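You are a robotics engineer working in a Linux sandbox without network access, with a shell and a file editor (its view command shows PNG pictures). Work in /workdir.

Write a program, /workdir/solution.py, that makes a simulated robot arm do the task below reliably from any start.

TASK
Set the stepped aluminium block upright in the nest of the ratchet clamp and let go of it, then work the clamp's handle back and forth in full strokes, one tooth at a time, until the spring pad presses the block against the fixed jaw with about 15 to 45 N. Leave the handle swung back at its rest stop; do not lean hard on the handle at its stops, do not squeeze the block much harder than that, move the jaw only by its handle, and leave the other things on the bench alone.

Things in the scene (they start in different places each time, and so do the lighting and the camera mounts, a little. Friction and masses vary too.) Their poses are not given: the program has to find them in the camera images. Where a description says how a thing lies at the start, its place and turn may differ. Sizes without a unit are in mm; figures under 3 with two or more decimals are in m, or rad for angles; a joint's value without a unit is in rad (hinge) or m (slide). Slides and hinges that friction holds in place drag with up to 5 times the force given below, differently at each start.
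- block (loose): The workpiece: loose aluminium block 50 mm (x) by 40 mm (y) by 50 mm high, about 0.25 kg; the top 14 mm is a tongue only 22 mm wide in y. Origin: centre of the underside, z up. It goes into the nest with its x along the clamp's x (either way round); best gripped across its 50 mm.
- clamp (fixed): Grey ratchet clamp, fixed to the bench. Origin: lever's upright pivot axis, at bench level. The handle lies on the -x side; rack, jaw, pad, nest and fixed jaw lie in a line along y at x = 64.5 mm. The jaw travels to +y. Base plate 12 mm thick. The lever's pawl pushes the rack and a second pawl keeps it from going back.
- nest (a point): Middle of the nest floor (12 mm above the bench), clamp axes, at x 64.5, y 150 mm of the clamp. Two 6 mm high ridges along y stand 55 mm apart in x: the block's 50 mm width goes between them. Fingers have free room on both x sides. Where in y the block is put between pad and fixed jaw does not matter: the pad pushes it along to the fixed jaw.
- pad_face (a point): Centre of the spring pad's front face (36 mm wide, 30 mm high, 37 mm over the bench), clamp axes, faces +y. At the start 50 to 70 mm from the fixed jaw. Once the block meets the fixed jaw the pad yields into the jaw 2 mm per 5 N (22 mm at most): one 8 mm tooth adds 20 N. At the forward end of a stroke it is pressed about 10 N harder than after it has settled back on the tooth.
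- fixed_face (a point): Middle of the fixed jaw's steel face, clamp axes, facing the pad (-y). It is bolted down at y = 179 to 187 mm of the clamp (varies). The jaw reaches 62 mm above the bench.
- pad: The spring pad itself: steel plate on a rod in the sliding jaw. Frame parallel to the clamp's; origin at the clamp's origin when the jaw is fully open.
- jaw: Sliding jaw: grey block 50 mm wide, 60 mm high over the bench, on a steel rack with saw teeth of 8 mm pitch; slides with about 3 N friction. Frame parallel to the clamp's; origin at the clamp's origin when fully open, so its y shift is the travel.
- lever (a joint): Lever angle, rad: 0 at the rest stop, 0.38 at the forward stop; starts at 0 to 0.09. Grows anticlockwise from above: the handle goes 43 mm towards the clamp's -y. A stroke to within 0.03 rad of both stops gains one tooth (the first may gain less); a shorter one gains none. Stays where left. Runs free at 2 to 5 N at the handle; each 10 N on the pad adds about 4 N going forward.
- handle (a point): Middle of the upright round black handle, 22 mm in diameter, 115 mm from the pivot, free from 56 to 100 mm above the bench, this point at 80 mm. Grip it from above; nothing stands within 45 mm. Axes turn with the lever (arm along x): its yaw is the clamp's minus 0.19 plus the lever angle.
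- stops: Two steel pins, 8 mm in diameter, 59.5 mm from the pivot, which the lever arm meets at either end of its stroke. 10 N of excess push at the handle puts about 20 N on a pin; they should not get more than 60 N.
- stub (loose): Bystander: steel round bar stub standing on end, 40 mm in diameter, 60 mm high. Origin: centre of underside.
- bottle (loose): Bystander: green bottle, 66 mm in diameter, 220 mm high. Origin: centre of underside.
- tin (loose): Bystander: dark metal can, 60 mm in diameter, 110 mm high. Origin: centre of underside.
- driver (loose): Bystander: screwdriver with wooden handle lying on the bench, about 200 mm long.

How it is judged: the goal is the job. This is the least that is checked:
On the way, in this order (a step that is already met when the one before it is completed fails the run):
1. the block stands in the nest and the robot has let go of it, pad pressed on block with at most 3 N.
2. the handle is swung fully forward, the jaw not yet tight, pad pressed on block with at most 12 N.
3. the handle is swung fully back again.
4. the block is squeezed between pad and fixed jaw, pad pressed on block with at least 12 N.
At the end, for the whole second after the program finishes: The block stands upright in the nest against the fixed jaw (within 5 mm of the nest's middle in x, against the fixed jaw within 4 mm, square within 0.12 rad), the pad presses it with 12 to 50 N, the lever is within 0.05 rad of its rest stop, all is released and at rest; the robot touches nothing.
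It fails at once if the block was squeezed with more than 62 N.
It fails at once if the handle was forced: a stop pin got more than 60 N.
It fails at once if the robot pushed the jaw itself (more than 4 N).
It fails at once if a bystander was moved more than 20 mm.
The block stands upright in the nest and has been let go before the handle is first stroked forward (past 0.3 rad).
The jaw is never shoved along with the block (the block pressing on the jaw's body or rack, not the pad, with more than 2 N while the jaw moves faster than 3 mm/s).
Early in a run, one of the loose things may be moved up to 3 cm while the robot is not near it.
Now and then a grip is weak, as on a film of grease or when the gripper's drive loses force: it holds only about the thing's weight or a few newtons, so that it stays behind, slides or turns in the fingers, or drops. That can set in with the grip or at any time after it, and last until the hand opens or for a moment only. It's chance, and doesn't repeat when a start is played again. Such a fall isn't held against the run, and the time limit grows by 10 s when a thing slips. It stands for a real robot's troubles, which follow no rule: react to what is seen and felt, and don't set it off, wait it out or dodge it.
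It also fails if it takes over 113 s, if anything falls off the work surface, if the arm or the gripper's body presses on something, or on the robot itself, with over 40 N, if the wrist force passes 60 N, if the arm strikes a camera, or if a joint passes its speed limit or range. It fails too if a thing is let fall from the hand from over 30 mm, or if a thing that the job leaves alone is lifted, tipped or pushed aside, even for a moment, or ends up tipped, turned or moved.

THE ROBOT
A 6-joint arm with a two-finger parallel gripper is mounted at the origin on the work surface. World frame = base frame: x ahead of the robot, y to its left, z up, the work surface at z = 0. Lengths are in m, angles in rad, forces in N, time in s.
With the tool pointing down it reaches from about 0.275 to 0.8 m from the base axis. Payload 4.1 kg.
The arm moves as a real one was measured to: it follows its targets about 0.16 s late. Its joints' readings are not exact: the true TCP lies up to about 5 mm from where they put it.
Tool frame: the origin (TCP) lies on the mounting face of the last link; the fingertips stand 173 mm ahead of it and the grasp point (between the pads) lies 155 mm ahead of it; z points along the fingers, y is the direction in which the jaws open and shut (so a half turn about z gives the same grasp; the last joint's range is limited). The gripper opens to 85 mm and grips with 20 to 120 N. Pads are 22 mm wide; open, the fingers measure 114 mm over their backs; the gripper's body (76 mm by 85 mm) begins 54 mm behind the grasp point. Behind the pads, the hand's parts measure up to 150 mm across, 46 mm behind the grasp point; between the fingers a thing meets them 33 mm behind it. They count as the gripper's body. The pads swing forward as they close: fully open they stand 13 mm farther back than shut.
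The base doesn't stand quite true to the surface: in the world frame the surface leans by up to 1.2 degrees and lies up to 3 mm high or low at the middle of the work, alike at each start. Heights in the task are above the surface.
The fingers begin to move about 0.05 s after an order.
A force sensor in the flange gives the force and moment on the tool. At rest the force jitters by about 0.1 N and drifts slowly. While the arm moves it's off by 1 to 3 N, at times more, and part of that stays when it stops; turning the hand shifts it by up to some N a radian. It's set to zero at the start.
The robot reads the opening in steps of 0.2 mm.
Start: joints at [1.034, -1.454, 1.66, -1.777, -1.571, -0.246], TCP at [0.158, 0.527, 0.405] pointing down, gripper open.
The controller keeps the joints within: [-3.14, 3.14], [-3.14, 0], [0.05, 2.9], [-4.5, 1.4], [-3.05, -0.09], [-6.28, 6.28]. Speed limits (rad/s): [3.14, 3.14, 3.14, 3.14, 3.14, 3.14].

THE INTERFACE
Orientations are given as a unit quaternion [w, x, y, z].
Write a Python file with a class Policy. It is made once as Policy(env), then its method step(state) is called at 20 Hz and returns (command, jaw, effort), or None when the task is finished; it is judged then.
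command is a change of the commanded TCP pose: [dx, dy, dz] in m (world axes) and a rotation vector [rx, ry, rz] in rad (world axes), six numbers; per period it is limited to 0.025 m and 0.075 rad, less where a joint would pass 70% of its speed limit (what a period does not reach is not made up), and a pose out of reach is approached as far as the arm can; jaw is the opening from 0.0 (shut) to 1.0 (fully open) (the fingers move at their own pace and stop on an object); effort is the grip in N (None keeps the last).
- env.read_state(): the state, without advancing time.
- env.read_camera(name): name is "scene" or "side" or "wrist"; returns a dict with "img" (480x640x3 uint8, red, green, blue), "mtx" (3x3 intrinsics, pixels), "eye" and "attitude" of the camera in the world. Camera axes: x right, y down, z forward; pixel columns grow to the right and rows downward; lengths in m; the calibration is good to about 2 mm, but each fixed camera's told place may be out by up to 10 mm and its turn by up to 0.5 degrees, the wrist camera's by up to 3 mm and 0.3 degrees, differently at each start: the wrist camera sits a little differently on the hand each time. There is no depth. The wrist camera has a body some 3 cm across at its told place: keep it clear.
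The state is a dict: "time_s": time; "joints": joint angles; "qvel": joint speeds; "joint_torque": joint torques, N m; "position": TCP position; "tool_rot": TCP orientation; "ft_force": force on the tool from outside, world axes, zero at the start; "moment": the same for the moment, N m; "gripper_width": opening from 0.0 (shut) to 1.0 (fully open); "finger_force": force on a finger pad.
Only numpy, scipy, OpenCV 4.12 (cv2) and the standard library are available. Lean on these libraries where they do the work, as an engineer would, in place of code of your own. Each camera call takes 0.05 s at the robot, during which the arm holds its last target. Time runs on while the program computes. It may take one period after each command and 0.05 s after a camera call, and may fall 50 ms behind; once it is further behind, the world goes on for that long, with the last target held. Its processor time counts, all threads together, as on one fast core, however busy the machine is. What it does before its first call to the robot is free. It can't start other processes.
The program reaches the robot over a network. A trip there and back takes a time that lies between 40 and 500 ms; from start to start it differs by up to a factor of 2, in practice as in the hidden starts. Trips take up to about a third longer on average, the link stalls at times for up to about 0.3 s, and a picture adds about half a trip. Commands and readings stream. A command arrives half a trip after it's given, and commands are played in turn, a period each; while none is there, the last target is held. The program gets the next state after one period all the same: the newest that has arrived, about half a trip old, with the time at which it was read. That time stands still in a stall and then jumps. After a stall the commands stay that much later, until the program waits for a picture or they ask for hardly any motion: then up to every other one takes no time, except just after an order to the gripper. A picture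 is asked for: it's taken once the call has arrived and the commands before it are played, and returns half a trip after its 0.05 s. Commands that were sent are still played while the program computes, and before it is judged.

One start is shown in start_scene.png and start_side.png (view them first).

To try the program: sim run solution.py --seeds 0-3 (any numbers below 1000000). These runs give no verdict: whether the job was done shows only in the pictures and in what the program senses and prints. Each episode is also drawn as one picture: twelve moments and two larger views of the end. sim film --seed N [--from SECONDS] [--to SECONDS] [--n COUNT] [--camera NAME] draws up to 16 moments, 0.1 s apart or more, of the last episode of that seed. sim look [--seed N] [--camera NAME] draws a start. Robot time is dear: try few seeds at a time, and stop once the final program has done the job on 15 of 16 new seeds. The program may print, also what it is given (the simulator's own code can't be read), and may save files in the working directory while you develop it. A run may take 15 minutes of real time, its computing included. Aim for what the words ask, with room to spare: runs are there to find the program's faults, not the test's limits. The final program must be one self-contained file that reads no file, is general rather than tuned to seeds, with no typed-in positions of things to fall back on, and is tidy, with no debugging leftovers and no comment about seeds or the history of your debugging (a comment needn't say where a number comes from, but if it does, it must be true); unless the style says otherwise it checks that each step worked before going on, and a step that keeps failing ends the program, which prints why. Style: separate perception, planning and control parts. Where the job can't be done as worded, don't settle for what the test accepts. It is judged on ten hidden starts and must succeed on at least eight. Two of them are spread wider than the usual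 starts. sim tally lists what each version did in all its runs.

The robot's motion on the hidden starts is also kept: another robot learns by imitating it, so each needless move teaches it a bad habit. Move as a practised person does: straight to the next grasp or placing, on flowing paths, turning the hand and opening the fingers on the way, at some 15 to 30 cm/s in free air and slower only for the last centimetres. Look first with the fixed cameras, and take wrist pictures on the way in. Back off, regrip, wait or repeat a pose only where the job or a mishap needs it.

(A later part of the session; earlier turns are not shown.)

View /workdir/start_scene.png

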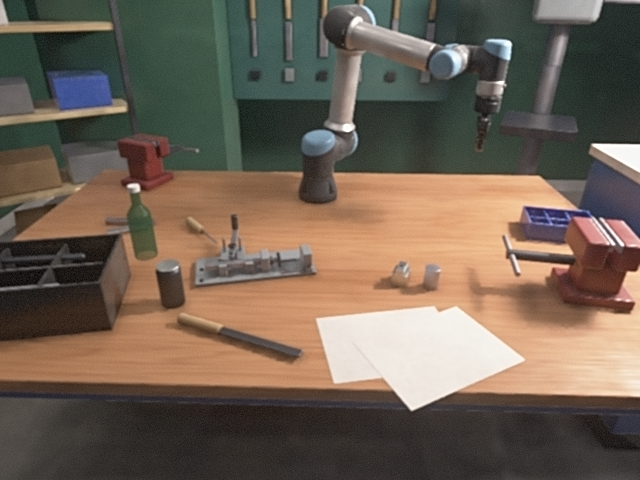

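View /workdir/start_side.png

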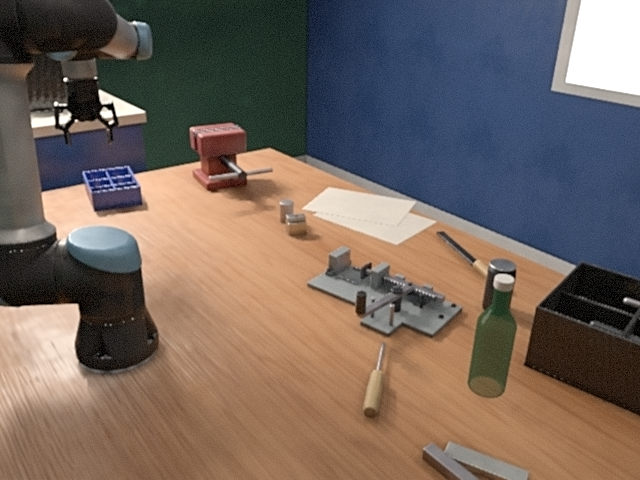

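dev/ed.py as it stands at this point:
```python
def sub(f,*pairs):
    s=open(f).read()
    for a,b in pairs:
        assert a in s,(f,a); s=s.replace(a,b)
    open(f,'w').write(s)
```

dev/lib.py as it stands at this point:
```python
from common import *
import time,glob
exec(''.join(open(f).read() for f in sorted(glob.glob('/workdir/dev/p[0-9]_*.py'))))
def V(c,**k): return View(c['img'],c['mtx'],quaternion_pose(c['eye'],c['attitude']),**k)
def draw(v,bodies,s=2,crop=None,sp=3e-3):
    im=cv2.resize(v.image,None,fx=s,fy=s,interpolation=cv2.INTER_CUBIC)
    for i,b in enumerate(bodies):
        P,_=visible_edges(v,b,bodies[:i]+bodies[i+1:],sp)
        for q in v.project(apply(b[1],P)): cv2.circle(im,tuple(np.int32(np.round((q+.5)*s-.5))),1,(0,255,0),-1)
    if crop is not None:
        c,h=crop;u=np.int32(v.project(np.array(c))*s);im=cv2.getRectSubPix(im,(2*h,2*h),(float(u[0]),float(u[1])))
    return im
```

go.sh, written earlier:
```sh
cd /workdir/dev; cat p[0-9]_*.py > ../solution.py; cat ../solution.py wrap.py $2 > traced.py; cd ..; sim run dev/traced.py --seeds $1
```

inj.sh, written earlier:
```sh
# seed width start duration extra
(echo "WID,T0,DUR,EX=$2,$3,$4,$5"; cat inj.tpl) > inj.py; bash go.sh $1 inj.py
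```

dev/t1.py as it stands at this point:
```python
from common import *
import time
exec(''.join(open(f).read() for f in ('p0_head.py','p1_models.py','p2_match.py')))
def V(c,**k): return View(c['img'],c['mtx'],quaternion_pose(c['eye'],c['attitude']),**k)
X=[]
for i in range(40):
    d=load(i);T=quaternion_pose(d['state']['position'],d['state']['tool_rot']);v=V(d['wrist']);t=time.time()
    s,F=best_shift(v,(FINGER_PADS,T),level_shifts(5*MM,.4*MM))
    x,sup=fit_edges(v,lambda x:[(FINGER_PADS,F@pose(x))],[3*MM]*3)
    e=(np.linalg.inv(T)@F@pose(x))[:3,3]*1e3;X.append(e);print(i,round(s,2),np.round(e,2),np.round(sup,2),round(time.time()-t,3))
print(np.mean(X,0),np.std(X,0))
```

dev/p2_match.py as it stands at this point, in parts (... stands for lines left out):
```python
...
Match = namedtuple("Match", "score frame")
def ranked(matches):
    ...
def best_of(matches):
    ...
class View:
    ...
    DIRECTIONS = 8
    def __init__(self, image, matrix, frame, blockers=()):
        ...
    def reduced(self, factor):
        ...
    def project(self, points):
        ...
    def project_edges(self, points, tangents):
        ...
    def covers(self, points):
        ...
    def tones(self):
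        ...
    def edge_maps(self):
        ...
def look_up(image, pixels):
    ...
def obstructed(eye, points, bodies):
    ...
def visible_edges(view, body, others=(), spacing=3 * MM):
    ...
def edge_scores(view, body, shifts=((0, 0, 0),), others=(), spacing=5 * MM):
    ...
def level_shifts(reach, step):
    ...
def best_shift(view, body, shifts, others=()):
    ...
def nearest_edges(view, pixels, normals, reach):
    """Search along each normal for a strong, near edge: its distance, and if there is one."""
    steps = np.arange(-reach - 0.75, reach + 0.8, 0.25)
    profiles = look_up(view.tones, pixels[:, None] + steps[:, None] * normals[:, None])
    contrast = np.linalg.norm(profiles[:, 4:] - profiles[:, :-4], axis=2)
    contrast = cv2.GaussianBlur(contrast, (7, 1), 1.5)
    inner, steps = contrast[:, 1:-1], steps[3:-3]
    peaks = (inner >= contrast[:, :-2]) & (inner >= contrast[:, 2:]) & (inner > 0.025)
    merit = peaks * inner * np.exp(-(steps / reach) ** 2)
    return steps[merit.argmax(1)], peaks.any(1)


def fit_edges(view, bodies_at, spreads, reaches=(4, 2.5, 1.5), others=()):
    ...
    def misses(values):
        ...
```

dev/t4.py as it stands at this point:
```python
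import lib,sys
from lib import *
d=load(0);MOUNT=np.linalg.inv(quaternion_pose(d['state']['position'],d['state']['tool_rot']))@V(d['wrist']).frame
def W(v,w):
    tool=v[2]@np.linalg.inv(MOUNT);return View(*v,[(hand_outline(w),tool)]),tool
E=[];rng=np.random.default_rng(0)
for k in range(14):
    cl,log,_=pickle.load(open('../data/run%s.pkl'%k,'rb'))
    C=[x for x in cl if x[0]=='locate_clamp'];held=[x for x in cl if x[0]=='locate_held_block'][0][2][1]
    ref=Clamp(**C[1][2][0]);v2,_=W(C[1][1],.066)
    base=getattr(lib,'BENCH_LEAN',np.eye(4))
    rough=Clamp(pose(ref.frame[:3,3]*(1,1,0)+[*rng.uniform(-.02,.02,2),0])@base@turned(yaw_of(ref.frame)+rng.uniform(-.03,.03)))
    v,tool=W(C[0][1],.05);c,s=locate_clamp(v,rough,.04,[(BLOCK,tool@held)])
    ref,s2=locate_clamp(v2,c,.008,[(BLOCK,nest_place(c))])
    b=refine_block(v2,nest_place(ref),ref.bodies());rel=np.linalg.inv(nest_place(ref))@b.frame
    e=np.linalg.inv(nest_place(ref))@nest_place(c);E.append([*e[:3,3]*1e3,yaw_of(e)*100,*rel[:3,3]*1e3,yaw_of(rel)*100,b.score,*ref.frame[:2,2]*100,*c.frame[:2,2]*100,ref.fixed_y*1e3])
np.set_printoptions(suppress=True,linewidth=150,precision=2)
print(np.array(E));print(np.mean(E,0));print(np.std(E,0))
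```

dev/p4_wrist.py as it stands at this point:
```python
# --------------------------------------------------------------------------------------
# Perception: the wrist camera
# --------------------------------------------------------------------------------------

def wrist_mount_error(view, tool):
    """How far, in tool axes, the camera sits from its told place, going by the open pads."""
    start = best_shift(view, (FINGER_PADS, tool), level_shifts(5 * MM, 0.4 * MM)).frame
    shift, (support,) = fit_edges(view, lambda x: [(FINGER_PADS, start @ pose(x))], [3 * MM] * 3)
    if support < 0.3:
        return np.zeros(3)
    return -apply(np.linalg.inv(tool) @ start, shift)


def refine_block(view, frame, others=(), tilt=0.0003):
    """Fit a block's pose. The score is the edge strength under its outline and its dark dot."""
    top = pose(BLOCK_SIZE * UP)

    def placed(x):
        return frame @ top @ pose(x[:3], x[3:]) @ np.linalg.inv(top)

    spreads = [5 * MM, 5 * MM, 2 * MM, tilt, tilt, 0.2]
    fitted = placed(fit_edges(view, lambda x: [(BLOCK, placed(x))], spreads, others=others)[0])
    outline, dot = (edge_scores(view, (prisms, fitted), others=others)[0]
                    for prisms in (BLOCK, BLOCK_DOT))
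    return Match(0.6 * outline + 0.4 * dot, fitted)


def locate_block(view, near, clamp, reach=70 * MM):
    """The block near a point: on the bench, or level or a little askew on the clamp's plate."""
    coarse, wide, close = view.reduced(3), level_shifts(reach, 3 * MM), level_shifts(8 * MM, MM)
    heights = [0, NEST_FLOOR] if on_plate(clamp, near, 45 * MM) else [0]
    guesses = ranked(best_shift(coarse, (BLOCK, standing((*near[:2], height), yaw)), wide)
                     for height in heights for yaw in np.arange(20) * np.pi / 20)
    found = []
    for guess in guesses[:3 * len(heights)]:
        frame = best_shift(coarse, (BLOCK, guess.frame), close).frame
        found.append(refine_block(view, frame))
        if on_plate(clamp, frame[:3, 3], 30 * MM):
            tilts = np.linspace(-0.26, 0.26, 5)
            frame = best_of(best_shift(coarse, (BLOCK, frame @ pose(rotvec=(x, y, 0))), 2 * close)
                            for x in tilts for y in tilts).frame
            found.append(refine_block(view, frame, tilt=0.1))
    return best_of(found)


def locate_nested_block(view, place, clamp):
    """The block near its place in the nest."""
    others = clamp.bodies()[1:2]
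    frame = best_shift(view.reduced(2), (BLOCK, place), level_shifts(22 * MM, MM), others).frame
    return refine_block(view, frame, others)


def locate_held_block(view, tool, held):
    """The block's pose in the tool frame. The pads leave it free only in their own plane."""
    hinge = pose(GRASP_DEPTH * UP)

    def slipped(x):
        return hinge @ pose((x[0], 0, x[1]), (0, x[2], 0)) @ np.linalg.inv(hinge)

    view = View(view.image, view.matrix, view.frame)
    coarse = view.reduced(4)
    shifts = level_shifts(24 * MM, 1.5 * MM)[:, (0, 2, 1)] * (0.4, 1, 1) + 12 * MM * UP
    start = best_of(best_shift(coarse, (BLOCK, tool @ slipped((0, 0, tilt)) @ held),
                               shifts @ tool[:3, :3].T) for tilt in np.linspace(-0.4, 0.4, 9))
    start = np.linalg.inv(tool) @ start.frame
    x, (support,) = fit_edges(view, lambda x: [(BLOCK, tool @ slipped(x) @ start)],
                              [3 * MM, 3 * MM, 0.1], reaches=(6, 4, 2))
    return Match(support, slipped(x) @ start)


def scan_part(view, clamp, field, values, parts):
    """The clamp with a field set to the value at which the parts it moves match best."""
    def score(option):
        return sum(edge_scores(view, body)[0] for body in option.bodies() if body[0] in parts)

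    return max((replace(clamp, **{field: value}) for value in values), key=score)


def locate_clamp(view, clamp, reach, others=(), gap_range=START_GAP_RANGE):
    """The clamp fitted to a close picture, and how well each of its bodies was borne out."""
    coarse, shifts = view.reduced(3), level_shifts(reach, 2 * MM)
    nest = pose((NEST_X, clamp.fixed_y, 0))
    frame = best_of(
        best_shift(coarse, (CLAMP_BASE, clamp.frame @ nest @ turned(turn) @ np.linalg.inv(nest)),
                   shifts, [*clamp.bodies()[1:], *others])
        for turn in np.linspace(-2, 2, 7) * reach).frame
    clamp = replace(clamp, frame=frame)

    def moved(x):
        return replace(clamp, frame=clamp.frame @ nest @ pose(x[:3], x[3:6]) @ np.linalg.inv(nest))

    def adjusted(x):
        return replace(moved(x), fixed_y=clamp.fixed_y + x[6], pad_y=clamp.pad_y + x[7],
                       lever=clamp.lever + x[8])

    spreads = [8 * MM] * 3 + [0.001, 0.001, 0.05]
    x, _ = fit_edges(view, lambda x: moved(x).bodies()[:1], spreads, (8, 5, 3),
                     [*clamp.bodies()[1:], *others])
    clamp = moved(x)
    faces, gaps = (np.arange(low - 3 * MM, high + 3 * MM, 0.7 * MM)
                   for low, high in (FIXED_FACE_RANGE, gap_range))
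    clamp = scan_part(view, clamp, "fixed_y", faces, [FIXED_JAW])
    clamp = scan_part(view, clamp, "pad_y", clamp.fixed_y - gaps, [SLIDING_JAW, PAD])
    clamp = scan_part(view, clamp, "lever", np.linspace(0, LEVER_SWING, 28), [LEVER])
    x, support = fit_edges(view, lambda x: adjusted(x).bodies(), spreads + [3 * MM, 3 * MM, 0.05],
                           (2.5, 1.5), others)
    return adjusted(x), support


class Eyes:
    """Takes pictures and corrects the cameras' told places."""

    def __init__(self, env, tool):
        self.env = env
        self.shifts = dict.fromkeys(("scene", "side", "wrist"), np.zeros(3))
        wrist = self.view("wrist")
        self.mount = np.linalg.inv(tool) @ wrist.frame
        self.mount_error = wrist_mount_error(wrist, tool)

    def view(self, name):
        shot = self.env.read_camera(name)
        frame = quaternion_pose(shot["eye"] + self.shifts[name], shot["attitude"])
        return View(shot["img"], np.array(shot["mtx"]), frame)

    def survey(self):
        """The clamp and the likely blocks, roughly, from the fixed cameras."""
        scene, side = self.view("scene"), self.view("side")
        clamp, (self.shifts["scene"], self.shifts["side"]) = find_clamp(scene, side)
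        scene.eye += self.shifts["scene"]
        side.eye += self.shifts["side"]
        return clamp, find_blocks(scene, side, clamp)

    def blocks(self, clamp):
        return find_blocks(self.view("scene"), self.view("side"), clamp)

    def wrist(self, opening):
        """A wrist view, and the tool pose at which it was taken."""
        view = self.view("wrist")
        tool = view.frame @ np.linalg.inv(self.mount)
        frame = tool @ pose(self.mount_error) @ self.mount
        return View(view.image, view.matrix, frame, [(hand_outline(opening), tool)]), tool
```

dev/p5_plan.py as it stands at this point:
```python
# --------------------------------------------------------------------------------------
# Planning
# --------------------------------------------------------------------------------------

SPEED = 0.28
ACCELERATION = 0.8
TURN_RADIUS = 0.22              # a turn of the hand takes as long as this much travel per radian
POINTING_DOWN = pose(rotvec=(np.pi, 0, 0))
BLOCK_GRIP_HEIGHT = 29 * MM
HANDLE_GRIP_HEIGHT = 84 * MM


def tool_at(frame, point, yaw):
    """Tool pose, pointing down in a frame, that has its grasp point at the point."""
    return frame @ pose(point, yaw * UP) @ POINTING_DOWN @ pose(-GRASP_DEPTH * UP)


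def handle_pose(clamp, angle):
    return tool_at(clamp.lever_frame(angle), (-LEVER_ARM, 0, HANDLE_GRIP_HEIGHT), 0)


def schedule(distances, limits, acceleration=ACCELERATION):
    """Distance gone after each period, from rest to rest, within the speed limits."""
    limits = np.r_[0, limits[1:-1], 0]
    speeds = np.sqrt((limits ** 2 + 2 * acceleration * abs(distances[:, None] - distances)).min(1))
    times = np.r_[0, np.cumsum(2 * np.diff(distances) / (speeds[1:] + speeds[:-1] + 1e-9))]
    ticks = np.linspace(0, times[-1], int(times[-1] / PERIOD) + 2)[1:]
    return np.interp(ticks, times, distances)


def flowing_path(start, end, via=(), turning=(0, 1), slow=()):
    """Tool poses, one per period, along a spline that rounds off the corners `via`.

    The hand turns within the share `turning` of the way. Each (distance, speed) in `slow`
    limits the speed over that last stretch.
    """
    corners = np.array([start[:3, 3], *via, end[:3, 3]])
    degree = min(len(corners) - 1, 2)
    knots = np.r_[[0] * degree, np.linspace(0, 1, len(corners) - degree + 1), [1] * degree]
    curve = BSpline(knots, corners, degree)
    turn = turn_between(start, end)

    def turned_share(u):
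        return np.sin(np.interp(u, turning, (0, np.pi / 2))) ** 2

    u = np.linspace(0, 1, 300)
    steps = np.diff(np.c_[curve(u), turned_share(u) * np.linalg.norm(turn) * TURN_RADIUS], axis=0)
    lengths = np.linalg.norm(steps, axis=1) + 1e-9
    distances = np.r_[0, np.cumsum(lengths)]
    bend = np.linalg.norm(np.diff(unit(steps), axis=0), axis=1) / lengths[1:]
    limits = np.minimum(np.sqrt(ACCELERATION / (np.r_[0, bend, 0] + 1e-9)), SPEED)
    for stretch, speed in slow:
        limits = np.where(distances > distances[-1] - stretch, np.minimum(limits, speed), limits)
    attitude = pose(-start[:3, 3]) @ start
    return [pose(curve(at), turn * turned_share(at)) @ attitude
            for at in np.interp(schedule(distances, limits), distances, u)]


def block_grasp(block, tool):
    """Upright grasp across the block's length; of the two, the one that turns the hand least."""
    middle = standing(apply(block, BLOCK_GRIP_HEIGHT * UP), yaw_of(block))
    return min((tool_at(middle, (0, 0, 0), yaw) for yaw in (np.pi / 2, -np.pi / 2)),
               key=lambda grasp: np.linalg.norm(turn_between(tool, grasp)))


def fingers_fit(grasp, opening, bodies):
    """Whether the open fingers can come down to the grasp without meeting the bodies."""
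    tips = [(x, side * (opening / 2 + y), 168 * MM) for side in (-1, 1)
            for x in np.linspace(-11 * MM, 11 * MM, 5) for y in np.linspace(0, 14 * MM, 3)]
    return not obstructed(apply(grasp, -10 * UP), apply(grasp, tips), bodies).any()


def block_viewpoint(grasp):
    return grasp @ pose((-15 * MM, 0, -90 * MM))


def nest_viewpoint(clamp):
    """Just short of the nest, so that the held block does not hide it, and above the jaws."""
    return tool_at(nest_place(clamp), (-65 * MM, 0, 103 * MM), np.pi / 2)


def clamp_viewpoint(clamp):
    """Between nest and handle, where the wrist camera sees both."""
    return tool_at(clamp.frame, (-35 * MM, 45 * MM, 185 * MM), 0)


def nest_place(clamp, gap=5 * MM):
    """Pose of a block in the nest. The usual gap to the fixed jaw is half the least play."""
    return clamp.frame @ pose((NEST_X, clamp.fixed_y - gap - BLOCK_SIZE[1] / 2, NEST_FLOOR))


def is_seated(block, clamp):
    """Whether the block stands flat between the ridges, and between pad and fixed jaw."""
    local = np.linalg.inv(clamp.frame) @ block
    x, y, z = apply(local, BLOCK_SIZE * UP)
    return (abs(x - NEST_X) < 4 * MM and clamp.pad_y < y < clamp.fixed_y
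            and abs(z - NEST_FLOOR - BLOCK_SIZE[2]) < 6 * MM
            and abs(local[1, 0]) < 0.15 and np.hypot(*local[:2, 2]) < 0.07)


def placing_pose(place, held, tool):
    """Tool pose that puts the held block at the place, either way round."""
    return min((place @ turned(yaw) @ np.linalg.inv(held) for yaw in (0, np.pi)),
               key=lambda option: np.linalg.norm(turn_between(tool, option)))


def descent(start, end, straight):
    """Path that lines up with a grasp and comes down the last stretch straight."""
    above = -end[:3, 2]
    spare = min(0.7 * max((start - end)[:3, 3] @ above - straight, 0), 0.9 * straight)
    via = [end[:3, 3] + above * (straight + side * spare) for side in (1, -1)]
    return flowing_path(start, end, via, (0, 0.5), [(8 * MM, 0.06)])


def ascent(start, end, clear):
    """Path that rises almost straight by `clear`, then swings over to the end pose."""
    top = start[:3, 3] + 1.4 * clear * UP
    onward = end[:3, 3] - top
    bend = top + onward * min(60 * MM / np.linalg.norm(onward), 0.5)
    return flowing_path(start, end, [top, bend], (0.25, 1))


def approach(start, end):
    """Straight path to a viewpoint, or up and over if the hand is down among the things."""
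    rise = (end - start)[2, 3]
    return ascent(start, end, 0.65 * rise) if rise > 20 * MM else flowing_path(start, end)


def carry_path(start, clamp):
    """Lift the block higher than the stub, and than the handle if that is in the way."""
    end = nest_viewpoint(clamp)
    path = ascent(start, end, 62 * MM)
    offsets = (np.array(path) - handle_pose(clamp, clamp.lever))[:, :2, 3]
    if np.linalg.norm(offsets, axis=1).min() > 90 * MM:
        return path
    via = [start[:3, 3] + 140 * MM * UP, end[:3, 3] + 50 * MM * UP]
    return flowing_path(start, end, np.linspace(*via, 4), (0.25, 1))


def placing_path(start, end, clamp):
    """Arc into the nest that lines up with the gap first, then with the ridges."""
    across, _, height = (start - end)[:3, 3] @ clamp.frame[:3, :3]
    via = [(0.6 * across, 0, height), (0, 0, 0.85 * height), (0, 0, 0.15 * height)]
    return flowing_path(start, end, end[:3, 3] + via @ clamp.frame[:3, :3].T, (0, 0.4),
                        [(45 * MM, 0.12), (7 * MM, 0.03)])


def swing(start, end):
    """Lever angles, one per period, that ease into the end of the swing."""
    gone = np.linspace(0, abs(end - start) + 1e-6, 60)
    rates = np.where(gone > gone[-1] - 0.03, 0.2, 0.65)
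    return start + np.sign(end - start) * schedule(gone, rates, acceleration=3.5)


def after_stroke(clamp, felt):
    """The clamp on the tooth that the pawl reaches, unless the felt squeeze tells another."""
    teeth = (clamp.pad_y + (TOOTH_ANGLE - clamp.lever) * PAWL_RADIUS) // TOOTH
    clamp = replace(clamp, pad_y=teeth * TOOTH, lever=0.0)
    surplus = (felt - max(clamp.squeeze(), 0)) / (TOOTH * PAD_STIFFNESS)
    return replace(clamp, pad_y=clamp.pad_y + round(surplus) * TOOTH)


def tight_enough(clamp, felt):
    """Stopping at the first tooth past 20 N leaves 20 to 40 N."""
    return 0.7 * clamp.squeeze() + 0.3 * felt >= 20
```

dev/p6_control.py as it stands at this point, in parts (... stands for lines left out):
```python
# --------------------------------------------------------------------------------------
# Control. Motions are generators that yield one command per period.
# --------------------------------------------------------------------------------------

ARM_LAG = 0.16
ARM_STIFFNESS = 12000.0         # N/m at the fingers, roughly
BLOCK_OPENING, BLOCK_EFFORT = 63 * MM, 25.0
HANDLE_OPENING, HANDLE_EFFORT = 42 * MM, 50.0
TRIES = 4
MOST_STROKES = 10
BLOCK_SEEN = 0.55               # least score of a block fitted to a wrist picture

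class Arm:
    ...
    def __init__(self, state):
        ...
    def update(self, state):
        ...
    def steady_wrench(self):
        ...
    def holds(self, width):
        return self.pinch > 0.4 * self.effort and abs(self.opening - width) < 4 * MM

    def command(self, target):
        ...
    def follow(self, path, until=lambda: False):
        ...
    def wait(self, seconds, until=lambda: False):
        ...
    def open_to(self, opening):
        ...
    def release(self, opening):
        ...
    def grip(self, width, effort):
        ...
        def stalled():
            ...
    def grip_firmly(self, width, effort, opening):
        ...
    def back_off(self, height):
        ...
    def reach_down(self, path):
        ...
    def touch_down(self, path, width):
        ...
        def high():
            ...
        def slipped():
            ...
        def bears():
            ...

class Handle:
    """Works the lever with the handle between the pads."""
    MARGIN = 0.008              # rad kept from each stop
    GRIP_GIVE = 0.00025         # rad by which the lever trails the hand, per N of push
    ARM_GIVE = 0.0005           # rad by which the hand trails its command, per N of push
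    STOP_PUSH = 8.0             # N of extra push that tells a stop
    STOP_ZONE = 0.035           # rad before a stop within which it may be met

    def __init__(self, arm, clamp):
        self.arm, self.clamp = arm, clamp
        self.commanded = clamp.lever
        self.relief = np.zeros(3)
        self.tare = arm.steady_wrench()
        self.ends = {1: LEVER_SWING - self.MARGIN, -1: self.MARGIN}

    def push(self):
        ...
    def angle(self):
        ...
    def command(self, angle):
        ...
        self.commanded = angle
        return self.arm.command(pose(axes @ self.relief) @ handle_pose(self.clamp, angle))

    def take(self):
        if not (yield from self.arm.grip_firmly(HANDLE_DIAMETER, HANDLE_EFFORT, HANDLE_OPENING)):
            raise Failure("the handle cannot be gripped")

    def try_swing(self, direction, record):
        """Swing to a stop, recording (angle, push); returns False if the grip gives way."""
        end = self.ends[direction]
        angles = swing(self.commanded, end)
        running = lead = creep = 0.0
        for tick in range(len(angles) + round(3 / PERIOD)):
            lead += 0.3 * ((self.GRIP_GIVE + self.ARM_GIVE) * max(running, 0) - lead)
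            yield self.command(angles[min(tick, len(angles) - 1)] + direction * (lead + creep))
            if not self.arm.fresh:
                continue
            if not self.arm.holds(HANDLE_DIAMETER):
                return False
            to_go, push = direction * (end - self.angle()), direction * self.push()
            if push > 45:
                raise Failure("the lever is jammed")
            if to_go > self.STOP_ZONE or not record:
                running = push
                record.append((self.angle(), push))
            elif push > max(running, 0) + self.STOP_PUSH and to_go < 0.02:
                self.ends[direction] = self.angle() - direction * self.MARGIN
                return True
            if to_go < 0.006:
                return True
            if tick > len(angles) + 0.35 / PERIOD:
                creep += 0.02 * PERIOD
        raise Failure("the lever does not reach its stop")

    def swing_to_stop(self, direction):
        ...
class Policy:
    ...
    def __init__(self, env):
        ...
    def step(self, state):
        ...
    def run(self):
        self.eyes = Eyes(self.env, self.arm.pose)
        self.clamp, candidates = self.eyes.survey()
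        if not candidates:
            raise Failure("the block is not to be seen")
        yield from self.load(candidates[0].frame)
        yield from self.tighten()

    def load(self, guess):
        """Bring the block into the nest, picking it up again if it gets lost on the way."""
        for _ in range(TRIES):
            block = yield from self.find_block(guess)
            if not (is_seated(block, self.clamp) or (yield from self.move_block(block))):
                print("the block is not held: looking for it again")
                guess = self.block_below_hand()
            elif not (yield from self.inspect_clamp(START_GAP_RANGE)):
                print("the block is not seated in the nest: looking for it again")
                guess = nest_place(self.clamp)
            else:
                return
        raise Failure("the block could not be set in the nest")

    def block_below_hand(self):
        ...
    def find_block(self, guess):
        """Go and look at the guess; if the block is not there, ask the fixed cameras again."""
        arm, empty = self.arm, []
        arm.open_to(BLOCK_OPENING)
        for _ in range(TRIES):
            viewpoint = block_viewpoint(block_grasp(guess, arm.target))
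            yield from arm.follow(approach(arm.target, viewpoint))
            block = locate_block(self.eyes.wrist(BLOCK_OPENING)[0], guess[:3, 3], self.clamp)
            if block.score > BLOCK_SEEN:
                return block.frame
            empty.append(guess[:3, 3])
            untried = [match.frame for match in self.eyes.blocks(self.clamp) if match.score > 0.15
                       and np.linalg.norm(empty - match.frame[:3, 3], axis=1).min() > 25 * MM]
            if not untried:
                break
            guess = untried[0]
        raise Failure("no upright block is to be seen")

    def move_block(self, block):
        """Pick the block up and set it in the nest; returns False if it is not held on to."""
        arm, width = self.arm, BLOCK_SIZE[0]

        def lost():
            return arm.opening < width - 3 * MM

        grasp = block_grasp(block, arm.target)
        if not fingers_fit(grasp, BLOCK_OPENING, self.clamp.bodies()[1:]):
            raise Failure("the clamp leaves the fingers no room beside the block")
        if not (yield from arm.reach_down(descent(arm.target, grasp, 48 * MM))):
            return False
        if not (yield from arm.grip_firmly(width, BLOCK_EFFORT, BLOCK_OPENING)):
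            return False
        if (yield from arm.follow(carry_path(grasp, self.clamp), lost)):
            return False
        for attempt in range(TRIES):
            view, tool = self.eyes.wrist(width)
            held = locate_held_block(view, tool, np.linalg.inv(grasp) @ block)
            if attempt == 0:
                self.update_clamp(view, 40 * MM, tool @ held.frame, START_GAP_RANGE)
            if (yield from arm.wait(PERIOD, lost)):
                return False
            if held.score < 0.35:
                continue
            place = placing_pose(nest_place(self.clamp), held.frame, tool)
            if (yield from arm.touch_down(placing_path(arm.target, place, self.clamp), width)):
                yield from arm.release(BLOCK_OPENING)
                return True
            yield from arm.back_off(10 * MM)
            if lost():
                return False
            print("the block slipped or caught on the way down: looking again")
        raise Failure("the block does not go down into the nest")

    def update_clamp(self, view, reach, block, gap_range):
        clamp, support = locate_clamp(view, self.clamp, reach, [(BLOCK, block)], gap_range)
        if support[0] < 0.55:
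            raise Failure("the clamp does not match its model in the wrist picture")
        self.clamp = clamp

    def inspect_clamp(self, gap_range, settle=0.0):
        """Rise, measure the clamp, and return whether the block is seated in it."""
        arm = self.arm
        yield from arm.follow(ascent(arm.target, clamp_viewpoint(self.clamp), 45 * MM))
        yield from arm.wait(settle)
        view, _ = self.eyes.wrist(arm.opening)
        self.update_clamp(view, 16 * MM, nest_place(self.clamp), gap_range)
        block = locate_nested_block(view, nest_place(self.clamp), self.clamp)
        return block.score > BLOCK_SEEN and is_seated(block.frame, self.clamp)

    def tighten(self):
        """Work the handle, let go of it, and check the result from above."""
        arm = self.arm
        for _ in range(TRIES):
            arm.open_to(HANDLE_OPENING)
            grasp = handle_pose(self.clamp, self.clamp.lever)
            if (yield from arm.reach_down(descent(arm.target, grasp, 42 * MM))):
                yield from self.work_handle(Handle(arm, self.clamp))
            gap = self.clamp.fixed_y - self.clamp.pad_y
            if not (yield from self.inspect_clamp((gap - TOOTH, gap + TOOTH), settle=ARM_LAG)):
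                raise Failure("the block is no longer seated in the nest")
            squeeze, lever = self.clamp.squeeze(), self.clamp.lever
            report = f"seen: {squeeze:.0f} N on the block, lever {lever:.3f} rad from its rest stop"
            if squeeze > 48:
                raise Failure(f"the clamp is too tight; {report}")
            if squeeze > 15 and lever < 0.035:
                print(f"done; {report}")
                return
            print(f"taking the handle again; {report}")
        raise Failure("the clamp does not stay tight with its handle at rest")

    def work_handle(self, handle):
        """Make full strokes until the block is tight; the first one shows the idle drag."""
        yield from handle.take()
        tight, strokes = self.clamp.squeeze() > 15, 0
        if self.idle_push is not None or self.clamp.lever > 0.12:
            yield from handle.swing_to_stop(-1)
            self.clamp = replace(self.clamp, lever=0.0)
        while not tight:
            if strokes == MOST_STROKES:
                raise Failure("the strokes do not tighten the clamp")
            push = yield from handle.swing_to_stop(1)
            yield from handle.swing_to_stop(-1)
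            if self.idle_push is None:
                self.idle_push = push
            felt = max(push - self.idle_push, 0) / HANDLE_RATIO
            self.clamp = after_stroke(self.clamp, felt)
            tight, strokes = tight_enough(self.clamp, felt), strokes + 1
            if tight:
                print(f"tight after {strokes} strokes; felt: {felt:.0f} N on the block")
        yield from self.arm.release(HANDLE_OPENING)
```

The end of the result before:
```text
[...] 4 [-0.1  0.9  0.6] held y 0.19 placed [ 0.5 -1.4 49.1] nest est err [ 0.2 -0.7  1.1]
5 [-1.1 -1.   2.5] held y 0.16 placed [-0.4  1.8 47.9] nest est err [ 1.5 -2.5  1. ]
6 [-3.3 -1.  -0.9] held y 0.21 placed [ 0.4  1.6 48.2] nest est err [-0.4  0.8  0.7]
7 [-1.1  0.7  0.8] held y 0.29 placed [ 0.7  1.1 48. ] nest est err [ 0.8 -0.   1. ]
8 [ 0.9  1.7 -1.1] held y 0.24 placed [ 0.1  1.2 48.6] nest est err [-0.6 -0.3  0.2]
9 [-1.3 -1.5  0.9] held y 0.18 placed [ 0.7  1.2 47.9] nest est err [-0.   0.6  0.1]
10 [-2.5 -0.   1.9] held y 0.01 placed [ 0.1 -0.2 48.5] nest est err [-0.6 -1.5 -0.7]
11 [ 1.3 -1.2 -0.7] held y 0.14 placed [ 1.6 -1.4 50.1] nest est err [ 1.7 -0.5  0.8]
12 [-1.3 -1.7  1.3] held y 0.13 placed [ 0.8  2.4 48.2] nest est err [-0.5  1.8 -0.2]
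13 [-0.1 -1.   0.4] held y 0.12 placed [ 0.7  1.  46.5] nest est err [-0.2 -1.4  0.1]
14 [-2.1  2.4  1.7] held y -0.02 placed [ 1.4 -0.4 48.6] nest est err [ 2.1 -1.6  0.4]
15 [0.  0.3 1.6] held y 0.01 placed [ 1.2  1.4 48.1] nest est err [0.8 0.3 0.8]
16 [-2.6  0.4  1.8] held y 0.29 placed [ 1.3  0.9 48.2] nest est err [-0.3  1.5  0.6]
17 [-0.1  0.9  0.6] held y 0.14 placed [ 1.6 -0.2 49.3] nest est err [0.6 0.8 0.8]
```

```bash
cd /workdir/dev; export OMP_NUM_THREADS=1 OPENBLAS_NUM_THREADS=1; python3 - <<'E'
from ed import sub
sub('p2_match.py',('''    contrast = np.linalg.norm(profiles[:, 4:] - profiles[:, :-4], axis=2)
''','''    profiles += CG * (profiles - profiles.mean(2, keepdims=True))   # shadows hardly change the hue
    contrast = np.linalg.norm(profiles[:, 4:] - profiles[:, :-4], axis=2)
'''))
E
cat > t4.py <<'E'
from lib import *
import os
d=load(0);MOUNT=np.linalg.inv(quaternion_pose(d['state']['position'],d['state']['tool_rot']))@V(d['wrist']).frame
def W(v,w):
    tool=v[2]@np.linalg.inv(MOUNT);return View(*v,[(hand_outline(w),tool)]),tool
E=[];rng=np.random.default_rng(0)
for k in range(len([f for f in os.listdir('../data') if f.startswith('run')])):
    cl,log,_=pickle.load(open('../data/run%s.pkl'%k,'rb'))
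    C=[x for x in cl if x[0]=='locate_clamp'][-3:];held=[x for x in cl if x[0]=='locate_held_block'][-1][2][1]
    ref=Clamp(**C[1][2][0]);v2,_=W(C[1][1],.063)
    rough=Clamp(standing(ref.frame[:3,3]*(1,1,0)+[*rng.uniform(-.02,.02,2),0],yaw_of(ref.frame)+rng.uniform(-.03,.03)))
    v,tool=W(C[0][1],.05);c,s=locate_clamp(v,rough,.04,[(BLOCK,tool@held)])
    ref,s2=locate_clamp(v2,c,.016,[(BLOCK,nest_place(c))])
    fin,s3=locate_clamp(W(C[2][1],.042)[0],ref,.016,[(BLOCK,nest_place(c))],(.018,.04))
    e=np.linalg.inv(nest_place(ref))@nest_place(c);h=np.linalg.inv(handle_pose(ref,0))@handle_pose(fin,0)
    E.append([*e[:3,3]*1e3,*h[:3,3]*1e3,s[0],s[1],s2[0],s2[1],s2[4],fin.lever*100,(fin.fixed_y-ref.fixed_y)*1e3])
np.set_printoptions(suppress=True,linewidth=150,precision=2)
print(np.array(E)[14:]);print(np.mean(E,0));print(np.std(E,0))
E
for t in 0 2 4; do echo "CG=$t" > p9_t.py; echo $t; python3 t4.py; done; rm p9_t.py
```

```text
0
[[ 2.14  0.03  0.5   1.42 -0.93  0.53  0.76  0.5   0.84  0.57  0.6   1.65  0.54]
 [ 0.81  0.29  0.84 -0.16 -0.1   0.21  0.83  0.71  0.87  0.74  0.73  1.17  0.34]
 [-0.34  1.42  0.51  0.12 -0.03  0.24  0.92  0.47  0.92  0.79  1.    0.67  0.5 ]
 [ 0.59  0.81  0.84  0.32 -0.52  0.11  0.86  0.63  0.88  0.66  0.97  0.58 -0.13]]
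[ 0.43 -0.06  0.03  0.17 -0.18  0.23  0.86  0.63  0.89  0.69  0.86  0.86  0.19]
[0.76 0.9  0.49 0.44 0.41 0.19 0.04 0.1  0.03 0.07 0.16 0.34 0.51]
2
[[ 1.98 -1.08  0.4   1.47 -0.87  0.79  0.81  0.65  0.85  0.62  0.59  1.68  0.66]
 [ 0.87  0.41  0.74 -0.16 -0.14  0.23  0.71  0.71  0.89  0.74  0.82  1.23  0.37]
 [-0.35  1.68  0.66  0.13 -0.04  0.24  0.91  0.53  0.92  0.79  1.    0.65  0.52]
 [ 0.51  0.98  1.02  0.32 -0.49  0.18  0.88  0.69  0.9   0.68  0.96  0.56 -0.08]]
[ 0.44 -0.05  0.09  0.19 -0.17  0.29  0.86  0.64  0.9   0.71  0.86  0.84  0.26]
[0.74 1.02 0.45 0.43 0.37 0.23 0.05 0.1  0.03 0.06 0.17 0.35 0.48]
4
[[ 1.68 -0.19  0.72  1.46 -0.92  1.01  0.79  0.54  0.83  0.66  0.62  1.66  0.69]
 [ 0.7   0.45  0.76 -0.17 -0.09  0.28  0.86  0.71  0.88  0.73  0.84  1.24  0.42]
 [-0.41  1.86  0.68  0.14 -0.05  0.31  0.92  0.64  0.91  0.79  1.    0.65  0.6 ]
 [ 0.44  1.17  0.94  0.34 -0.46  0.31  0.9   0.74  0.93  0.74  0.97  0.56  0.05]]
[ 0.41  0.26  0.16  0.2  -0.18  0.34  0.87  0.66  0.9   0.7   0.87  0.83  0.35]
[0.7  0.87 0.46 0.42 0.38 0.26 0.05 0.1  0.03 0.06 0.16 0.35 0.32]
```

```bash
cd /workdir/dev; export OMP_NUM_THREADS=1 OPENBLAS_NUM_THREADS=1; cat >> ed.py <<'E'
def between(f,a,b,new):
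    s=open(f).read();i=s.index(a);j=s.index(b,i) if b else len(s);open(f,'w').write(s[:i]+new+s[j:])
E
python3 - <<'E'
from ed import *
sub('p2_match.py',("CG * (profiles","3 * (profiles"))
between('p4_wrist.py','    view = View(view.image, view.matrix, view.frame)','def scan_part','''    def refined(start):
        x, (support,) = fit_edges(view, lambda x: [(BLOCK, tool @ slipped(x) @ start)],
                                  [3 * MM, 3 * MM, 0.1], reaches=(6, 4, 2))
        return Match(support, slipped(x) @ start)

    view = View(view.image, view.matrix, view.frame)
    coarse = view.reduced(4)
    shifts = level_shifts(24 * MM, 1.5 * MM)[:, (0, 2, 1)] * (0.4, 1, 1) + 12 * MM * UP
    found = best_of(best_shift(coarse, (BLOCK, tool @ slipped((0, 0, tilt)) @ held),
                               shifts @ tool[:3, :3].T) for tilt in np.linspace(-0.4, 0.4, 9))
    return best_of(map(refined, (held, np.linalg.inv(tool) @ found.frame)))


''')
between('p5_plan.py','def after_stroke','def tight_enough','''def after_stroke(clamp):
    """The clamp after a full stroke: on the last tooth that the pawl reaches."""
    teeth = (clamp.pad_y + (TOOTH_ANGLE - clamp.lever) * PAWL_RADIUS) // TOOTH
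    return replace(clamp, pad_y=teeth * TOOTH, lever=0.0)


def as_felt(clamp, felt):
    """The clamp put on another tooth if the felt squeeze clearly calls for it."""
    surplus = (felt - max(clamp.squeeze(), 0)) / (TOOTH * PAD_STIFFNESS)
    return replace(clamp, pad_y=clamp.pad_y + int(surplus + 0.35 * np.sign(surplus)) * TOOTH)


''')
between('p6_control.py','    def try_swing','class Policy','''    def try_swing(self, direction):
        """Swing to a stop; returns the (angle, push) readings, or None if the grip gives way."""
        end = self.middle + direction * (LEVER_SWING / 2 - self.MARGIN)
        angles, readings = swing(self.commanded, end), []
        running = lead = creep = 0.0
        for tick in range(len(angles) + round(3 / PERIOD)):
            lead += 0.3 * ((self.GRIP_GIVE + self.ARM_GIVE) * running - lead)
            yield self.command(angles[min(tick, len(angles) - 1)] + direction * (lead + creep))
            if not self.arm.fresh:
                continue
            if not self.arm.holds(HANDLE_DIAMETER):
                return None
            to_go, push = direction * (end - self.angle()), direction * self.push()
            if push > self.JAM_PUSH:
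                raise Failure("the lever is jammed")
            if to_go > self.STOP_ZONE or tick < LOOP_DELAY / PERIOD:
                running = max(push, 0)
            elif readings and push > running + self.STOP_PUSH and (to_go < 0.02 or creep):
                self.middle -= direction * max(to_go + self.MARGIN, 0) * (to_go_before < 0.08)
                return readings
            readings.append((self.angle(), push))
            if to_go < 0.006:
                return readings
            if tick > len(angles) + LOOP_DELAY / PERIOD:
                creep += 0.02 * PERIOD
        raise Failure("the lever does not reach its stop")

    def swing_to_stop(self, direction):
        """Swing forward (1) or back (-1).

        Returns the push felt around the tooth angle, or None if it could not be felt there.
        """
        for attempt in range(TRIES):
            readings = yield from self.try_swing(direction)
            if readings:
                angles, pushes = np.transpose(sorted(readings))
                if attempt or angles[-1] < TOOTH_ANGLE:
                    return None
                return np.interp(TOOTH_ANGLE + np.linspace(-0.045, 0.045), angles, pushes).mean()
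            print("the grip on the handle gave way: gripping again")
            yield from self.arm.release(HANDLE_OPENING)
            yield from self.take()
        raise Failure("the handle keeps slipping")


''')
sub('p6_control.py',('''            if to_go > self.STOP_ZONE or tick < LOOP_DELAY / PERIOD:
                running = max(push, 0)
            elif readings and push > running + self.STOP_PUSH and (to_go < 0.02 or creep):
                self.middle -= direction * max(to_go + self.MARGIN, 0) * (to_go_before < 0.08)
''','''            unbroken = tick > LOOP_DELAY / PERIOD and readings and (
                abs(self.angle() - readings[-1][0]) < 0.06)
            if to_go > self.STOP_ZONE or not unbroken:
                running = max(push, 0)
            elif push > running + self.STOP_PUSH:
                self.middle -= direction * (to_go + self.MARGIN)
'''),
("        self.ends = {1: LEVER_SWING - self.MARGIN, -1: self.MARGIN}\n","        self.middle = LEVER_SWING / 2\n"),
("    STOP_ZONE =","    JAM_PUSH = 45.0             # N\n    STOP_ZONE ="),
("ARM_LAG = 0.16\n","ARM_LAG = 0.16                  # s\nLOOP_DELAY = 0.35               # s from a command to the reading of its effect, roughly\n"),
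("0.4 * self.effort","0.6 * self.effort"),
('''    def load(self, guess):''','''    def look(self):
        """Wrist view and tool pose, once the arm has all but caught up with its target."""
        yield from self.arm.wait(ARM_LAG)
        return self.eyes.wrist(self.arm.jaw * FULL_OPENING or self.arm.opening)

    def load(self, guess):'''),
("            block = locate_block(self.eyes.wrist(BLOCK_OPENING)[0], guess","            view, _ = yield from self.look()\n            block = locate_block(view, guess"),
("view, tool = self.eyes.wrist(width)","view, tool = yield from self.look()"),
("gap_range, settle=0.0)","gap_range)"),("        yield from arm.wait(settle)\n        view, _ = self.eyes.wrist(arm.opening)","        view, _ = yield from self.look()"),(", settle=ARM_LAG",""),
('''            if self.idle_push is None:
                self.idle_push = push
            felt = max(push - self.idle_push, 0) / HANDLE_RATIO
            self.clamp = after_stroke(self.clamp, felt)
''','''            self.clamp = after_stroke(self.clamp)
            felt = max(self.clamp.squeeze(), 0)
            if push is not None:
                if self.idle_push is None:
                    self.idle_push = push - felt * HANDLE_RATIO
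                felt = max(push - self.idle_push, 0) / HANDLE_RATIO
                self.clamp = as_felt(self.clamp, felt)
'''),('''            if tight:
                print(f"tight after''','''            if tight and push is not None:
                print(f"tight after'''))
E
bash go.sh 18-23 | grep -v drawn;  bash inj.sh 15 22 160 8 8; bash inj.sh 28 50 62 4 2
```

```text
seed 18: ran (24.44 s, 1.06 s of it while the program computed)
  peaks (forces smoothed over 0.04 s; joint_speed as a share of its limit): {'wrist_N': 10.29, 'joint_speed': 0.37}
  printed:
      [3.7] locate_block 0.74 [485.3 260.1  -2.4] d[-4. 25.] yaw -0.02 up 1.000
      [7.1] locate_held_block 0.76 [-0.2  0.  -1.2] -0.006
      [7.1] locate_clamp [0.87 0.71 0.   0.   0.  ] d[-8.3 -8.7  1.4] z1.4 n[-0.021  0.005] fix 181.9 pad 134.6 lev 0.000
      [11.9] locate_clamp [0.9  0.7  0.8  0.96 0.95] d[-0.  -2.1 -0.3] z1.2 n[-0.022  0.006] fix 183.8 pad 129.7 lev 0.062
      [11.9] locate_nested_block 0.79 [ 0.6  1.3 -1.1] yaw -0.009
    tight after 3 strokes; felt: 20 N on the block
      [22.7] locate_clamp [0.91 0.69 0.79 0.96 0.97] d[-0.   0.2 -0.1] z1.0 n[-0.022  0.006] fix 183.8 pad 152.1 lev 0.006
      [22.7] locate_nested_block 0.75 [ 0.9  5.6 -0.6] yaw -0.010
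    done; seen: 21 N on the block, lever 0.006 rad from its rest stop
      saved run 18
seed 19: ran (31.27 s, 1.03 s of it while the program computed)
  peaks (forces smoothed over 0.04 s; joint_speed as a share of its limit): {'wrist_N': 13.91, 'joint_speed': 0.37}
  printed:
      [3.8] locate_block 0.82 [502.2 252.1  -0.8] d[9. 0.] yaw 0.18 up 1.000
      [7.5] locate_held_block 0.83 [-0.6  0.   0.4] 0.000
      [7.5] locate_clamp [0.84 0.67 0.   0.   0.  ] d[ 6.4 -4.5  2.9] z2.9 n[-0.021  0.005] fix 183.3 pad 136.0 lev 0.000
      [12.7] locate_clamp [0.91 0.56 0.95 0.93 0.99] d[ 0.3 -2.3 -0.1] z2.3 n[-0.027  0.006] fix 185.0 pad 121.9 lev 0.072
      [12.7] locate_nested_block 0.81 [ 1.5  1.8 -3. ] yaw -0.006
    tight after 5 strokes; felt: 36 N on the block
      [29.3] locate_clamp [0.92 0.61 0.83 0.96 0.99] d[ 0.3  0.3 -0.2] z2.2 n[-0.026  0.007] fix 185.1 pad 159.9 lev 0.008
      [29.3] locate_nested_block 0.81 [ 1.5  6.2 -2.2] yaw -0.002
    done; seen: 37 N on the block, lever 0.008 rad from its rest stop
      saved run 21
seed 20: ran (27.31 s, 0.79 s of it while the program computed)
  peaks (forces smoothed over 0.04 s; joint_speed as a share of its limit): {'wrist_N': 15.46, 'joint_speed': 0.37}
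  printed:
      [3.6] locate_block 0.75 [401.6 170.2  -2.7] d[ -0. -14.] yaw 0.01 up 1.000
      [7.0] locate_held_block 0.82 [-0.1  0.  -0.2] -0.007
      [7.0] locate_clamp [0.87 0.75 0.   0.   0.  ] d[3.2 2.4 2.3] z2.4 n[-0.021  0.005] fix 178.5 pad 131.8 lev 0.000
      [11.9] locate_clamp [0.94 0.61 0.95 1.   0.99] d[-0.6 -0.8  0. ] z2.1 n[-0.021  0.004] fix 179.5 pad 123.0 lev 0.012
      [11.9] locate_nested_block 0.81 [ 1.3  1.2 -2. ] yaw -0.004
    tight after 4 strokes; felt: 30 N on the block
      [25.5] locate_clamp [0.91 0.8  0.78 0.86 0.99] d[-0.1  0.  -0.2] z2.0 n[-0.021  0.004] fix 179.8 pad 151.8 lev 0.007
      [25.5] locate_nested_block 0.76 [ 1.3  5.8 -1.1] yaw -0.010
    done; seen: 30 N on the block, lever 0.007 rad from its rest stop
      saved run 19
seed 21: ran (31.14 s, 0.9 s of it while the program computed)
  peaks (forces smoothed over 0.04 s; joint_speed as a share of its limit): {'wrist_N': 14.37, 'joint_speed': 0.37}
  printed:
      [3.6] locate_block 0.75 [487.1 305.2  -3.4] d[14. 17.] yaw 2.82 up 1.000
      [7.6] locate_held_block 0.88 [-0.3  0.  -1.7] -0.001
      [7.6] locate_clamp [0.88 0.82 0.   0.5  0.  ] d[12.4  7.4  2.5] z2.5 n[-0.021  0.005] fix 186.3 pad 139.4 lev 0.000
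      [12.9] locate_clamp [0.92 0.68 0.97 1.   0.95] d[-0.6 -1.8 -1.1] z1.9 n[-0.021  0.008] fix 187.1 pad 125.9 lev 0.037
      [12.9] locate_nested_block 0.77 [ 1.1  2.3 -2.7] yaw -0.009
    tight after 5 strokes; felt: 32 N on the block
      [29.3] locate_clamp [0.92 0.81 0.86 0.96 0.94] d[-0.1 -0.  -0.4] z1.7 n[-0.02   0.009] fix 187.4 pad 160.1 lev 0.008
      [29.3] locate_nested_block 0.81 [ 1.3  6.5 -2.7] yaw 0.001
    done; seen: 32 N on the block, lever 0.008 rad from its rest stop
      saved run 20
seed 22: ran (30.76 s, 0.75 s of it while the program computed)
  peaks (forces smoothed over 0.04 s; joint_speed as a share of its limit): {'wrist_N': 18.32, 'joint_speed': 0.36}
  printed:
      [3.6] locate_block 0.79 [506.6 236.9  -1.4] d[ 5. -6.] yaw 0.08 up 1.000
      [7.3] locate_held_block 0.77 [-0.4  0.  -0. ] -0.000
      [7.3] locate_clamp [0.93 0.72 0.   0.   0.  ] d[ 4.7 -4.2  3.9] z4.0 n[-0.021  0.005] fix 185.5 pad 138.1 lev 0.000
      [12.6] locate_clamp [0.91 0.71 0.9  0.89 0.94] d[-0.  -2.  -0.6] z3.2 n[-0.022  0.005] fix 186.7 pad 123.6 lev 0.078
      [12.6] locate_nested_block 0.81 [ 0.6  2.1 -2. ] yaw -0.002
    tight after 5 strokes; felt: 31 N on the block
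      [28.9] locate_clamp [0.87 0.83 0.83 0.93 0.9 ] d[-0.3 -0.1 -0.5] z2.8 n[-0.022  0.005] fix 187.2 pad 160.0 lev 0.007
      [28.9] locate_nested_block 0.81 [ 1.   5.6 -1. ] yaw -0.010
    done; seen: 32 N on the block, lever 0.007 rad from its rest stop
      saved run 22
seed 23: ran (28.77 s, 0.88 s of it while the program computed)
  peaks (forces smoothed over 0.04 s; joint_speed as a share of its limit): {'wrist_N': 15.37, 'joint_speed': 0.36}
  printed:
      [3.5] locate_block 0.77 [516.3 343.4  -1.7] d[ 22. -15.] yaw 0.25 up 1.000
      [7.6] locate_held_block 0.89 [ 0.4  0.  -1.1] -0.002
      [7.6] locate_clamp [0.86 0.78 0.   0.   0.  ] d[ 7.3 -1.   2.1] z2.2 n[-0.021  0.005] fix 185.2 pad 138.1 lev 0.000
      [12.9] locate_clamp [0.9  0.75 0.88 1.   0.98] d[-1.3 -0.9 -0.8] z1.8 n[-0.021  0.007] fix 185.7 pad 125.9 lev 0.019
      [12.9] locate_nested_block 0.85 [ 1.3  1.5 -2. ] yaw -0.003
    tight after 4 strokes; felt: 35 N on the block
      [26.9] locate_clamp [0.91 0.74 0.9  0.93 0.98] d[-0.1 -0.1 -0.5] z1.5 n[-0.02   0.008] fix 186.0 pad 159.9 lev 0.009
      [26.9] locate_nested_block 0.81 [ 1.4  6.2 -1.8] yaw -0.006
    done; seen: 35 N on the block, lever 0.009 rad from its rest stop
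      saved run 23
6 run
seed 15: ran (34.38 s, 1.12 s of it while the program computed)
  peaks (forces smoothed over 0.04 s; joint_speed as a share of its limit): {'wrist_N': 25.61, 'joint_speed': 0.37}
  printed:
      [3.8] locate_block 0.79 [524.1 196.3  -2.5] d[5. 7.] yaw 0.23 up 1.000
    the block is not held: looking for it again
      [6.6] locate_block 0.78 [526.2 195.7  -2.6] d[1. 2.] yaw 0.23 up 1.000
    the block is not held: looking for it again
      [10.1] locate_block 0.77 [538.1 167.9  -1.4] d[  3. -15.] yaw 0.37 up 1.000
      [13.7] locate_held_block 0.83 [-0.1 -0.  -1. ] -0.008
      [13.7] locate_clamp [0.94 0.67 0.   0.   0.  ] d[ 6.  -0.7  3. ] z3.0 n[-0.021  0.005] fix 179.4 pad 132.5 lev 0.000
      [18.6] locate_clamp [0.94 0.56 0.82 0.89 0.91] d[-1.   0.2 -0.4] z2.5 n[-0.021  0.005] fix 178.8 pad 125.0 lev 0.070
      [18.6] locate_nested_block 0.81 [ 1.   3.3 -3.4] yaw -0.015
      INJECT 28.6333 [-113.  -20.   84.]
    the grip on the handle gave way: gripping again
      [32.6] locate_clamp [0.94 0.57 0.88 0.96 0.92] d[ 0.4  0.3 -0.2] z2.4 n[-0.021  0.004] fix 180.8 pad 151.9 lev 0.005
      [32.6] locate_nested_block 0.74 [ 1.2  5.7 -2.1] yaw -0.030
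    done; seen: 28 N on the block, lever 0.005 rad from its rest stop
      saved run 24
seed 15 drawn, picture: /workdir/pics/film_67_15.png
1 run
seed 28: ran (29.29 s, 1.06 s of it while the program computed)
  peaks (forces smoothed over 0.04 s; joint_speed as a share of its limit): {'wrist_N': 52.5, 'joint_speed': 0.37}
  printed:
      [3.4] locate_block 0.81 [5.960e+02 3.749e+02 5.000e-01] d[13.  6.] yaw 2.80 up 1.000
      [7.5] locate_held_block 0.86 [-0.7  0.   0.3] 0.004
      [7.5] locate_clamp [0.98 0.7  0.   0.   0.  ] d[11.4 -3.7  2.2] z2.2 n[-0.021  0.005] fix 180.2 pad 133.2 lev 0.000
      INJECT 8.475 [ 64. 156.  77.]
    the block slipped or caught on the way down: looking again
      [9.0] locate_held_block 0.51 [-0.4  0.   0.3] -0.011
    the block is not held: looking for it again
      [9.8] locate_block 0.74 [654.3 -38.4  13. ] d[ 6. -3.] yaw 2.92 up 1.000
      [12.5] locate_clamp [0.91 0.75 0.92 0.89 0.98] d[ 0.4 -2.9 -0.1] z2.1 n[-0.023  0.007] fix 181.7 pad 118.9 lev 0.079
      [12.5] locate_nested_block 0.85 [-0.5  0.8 -2.1] yaw 0.005
    tight after 5 strokes; felt: 26 N on the block
      [27.6] locate_clamp [0.95 0.83 0.82 0.93 0.95] d[-0.3  0.1 -0.4] z1.9 n[-0.023  0.008] fix 181.9 pad 152.0 lev 0.006
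      [27.6] locate_nested_block 0.84 [-0.3  5.7 -1.2] yaw -0.006
    done; seen: 25 N on the block, lever 0.006 rad from its rest stop
      saved run 25
seed 28 drawn, picture: /workdir/pics/film_68_28.png
1 run
```

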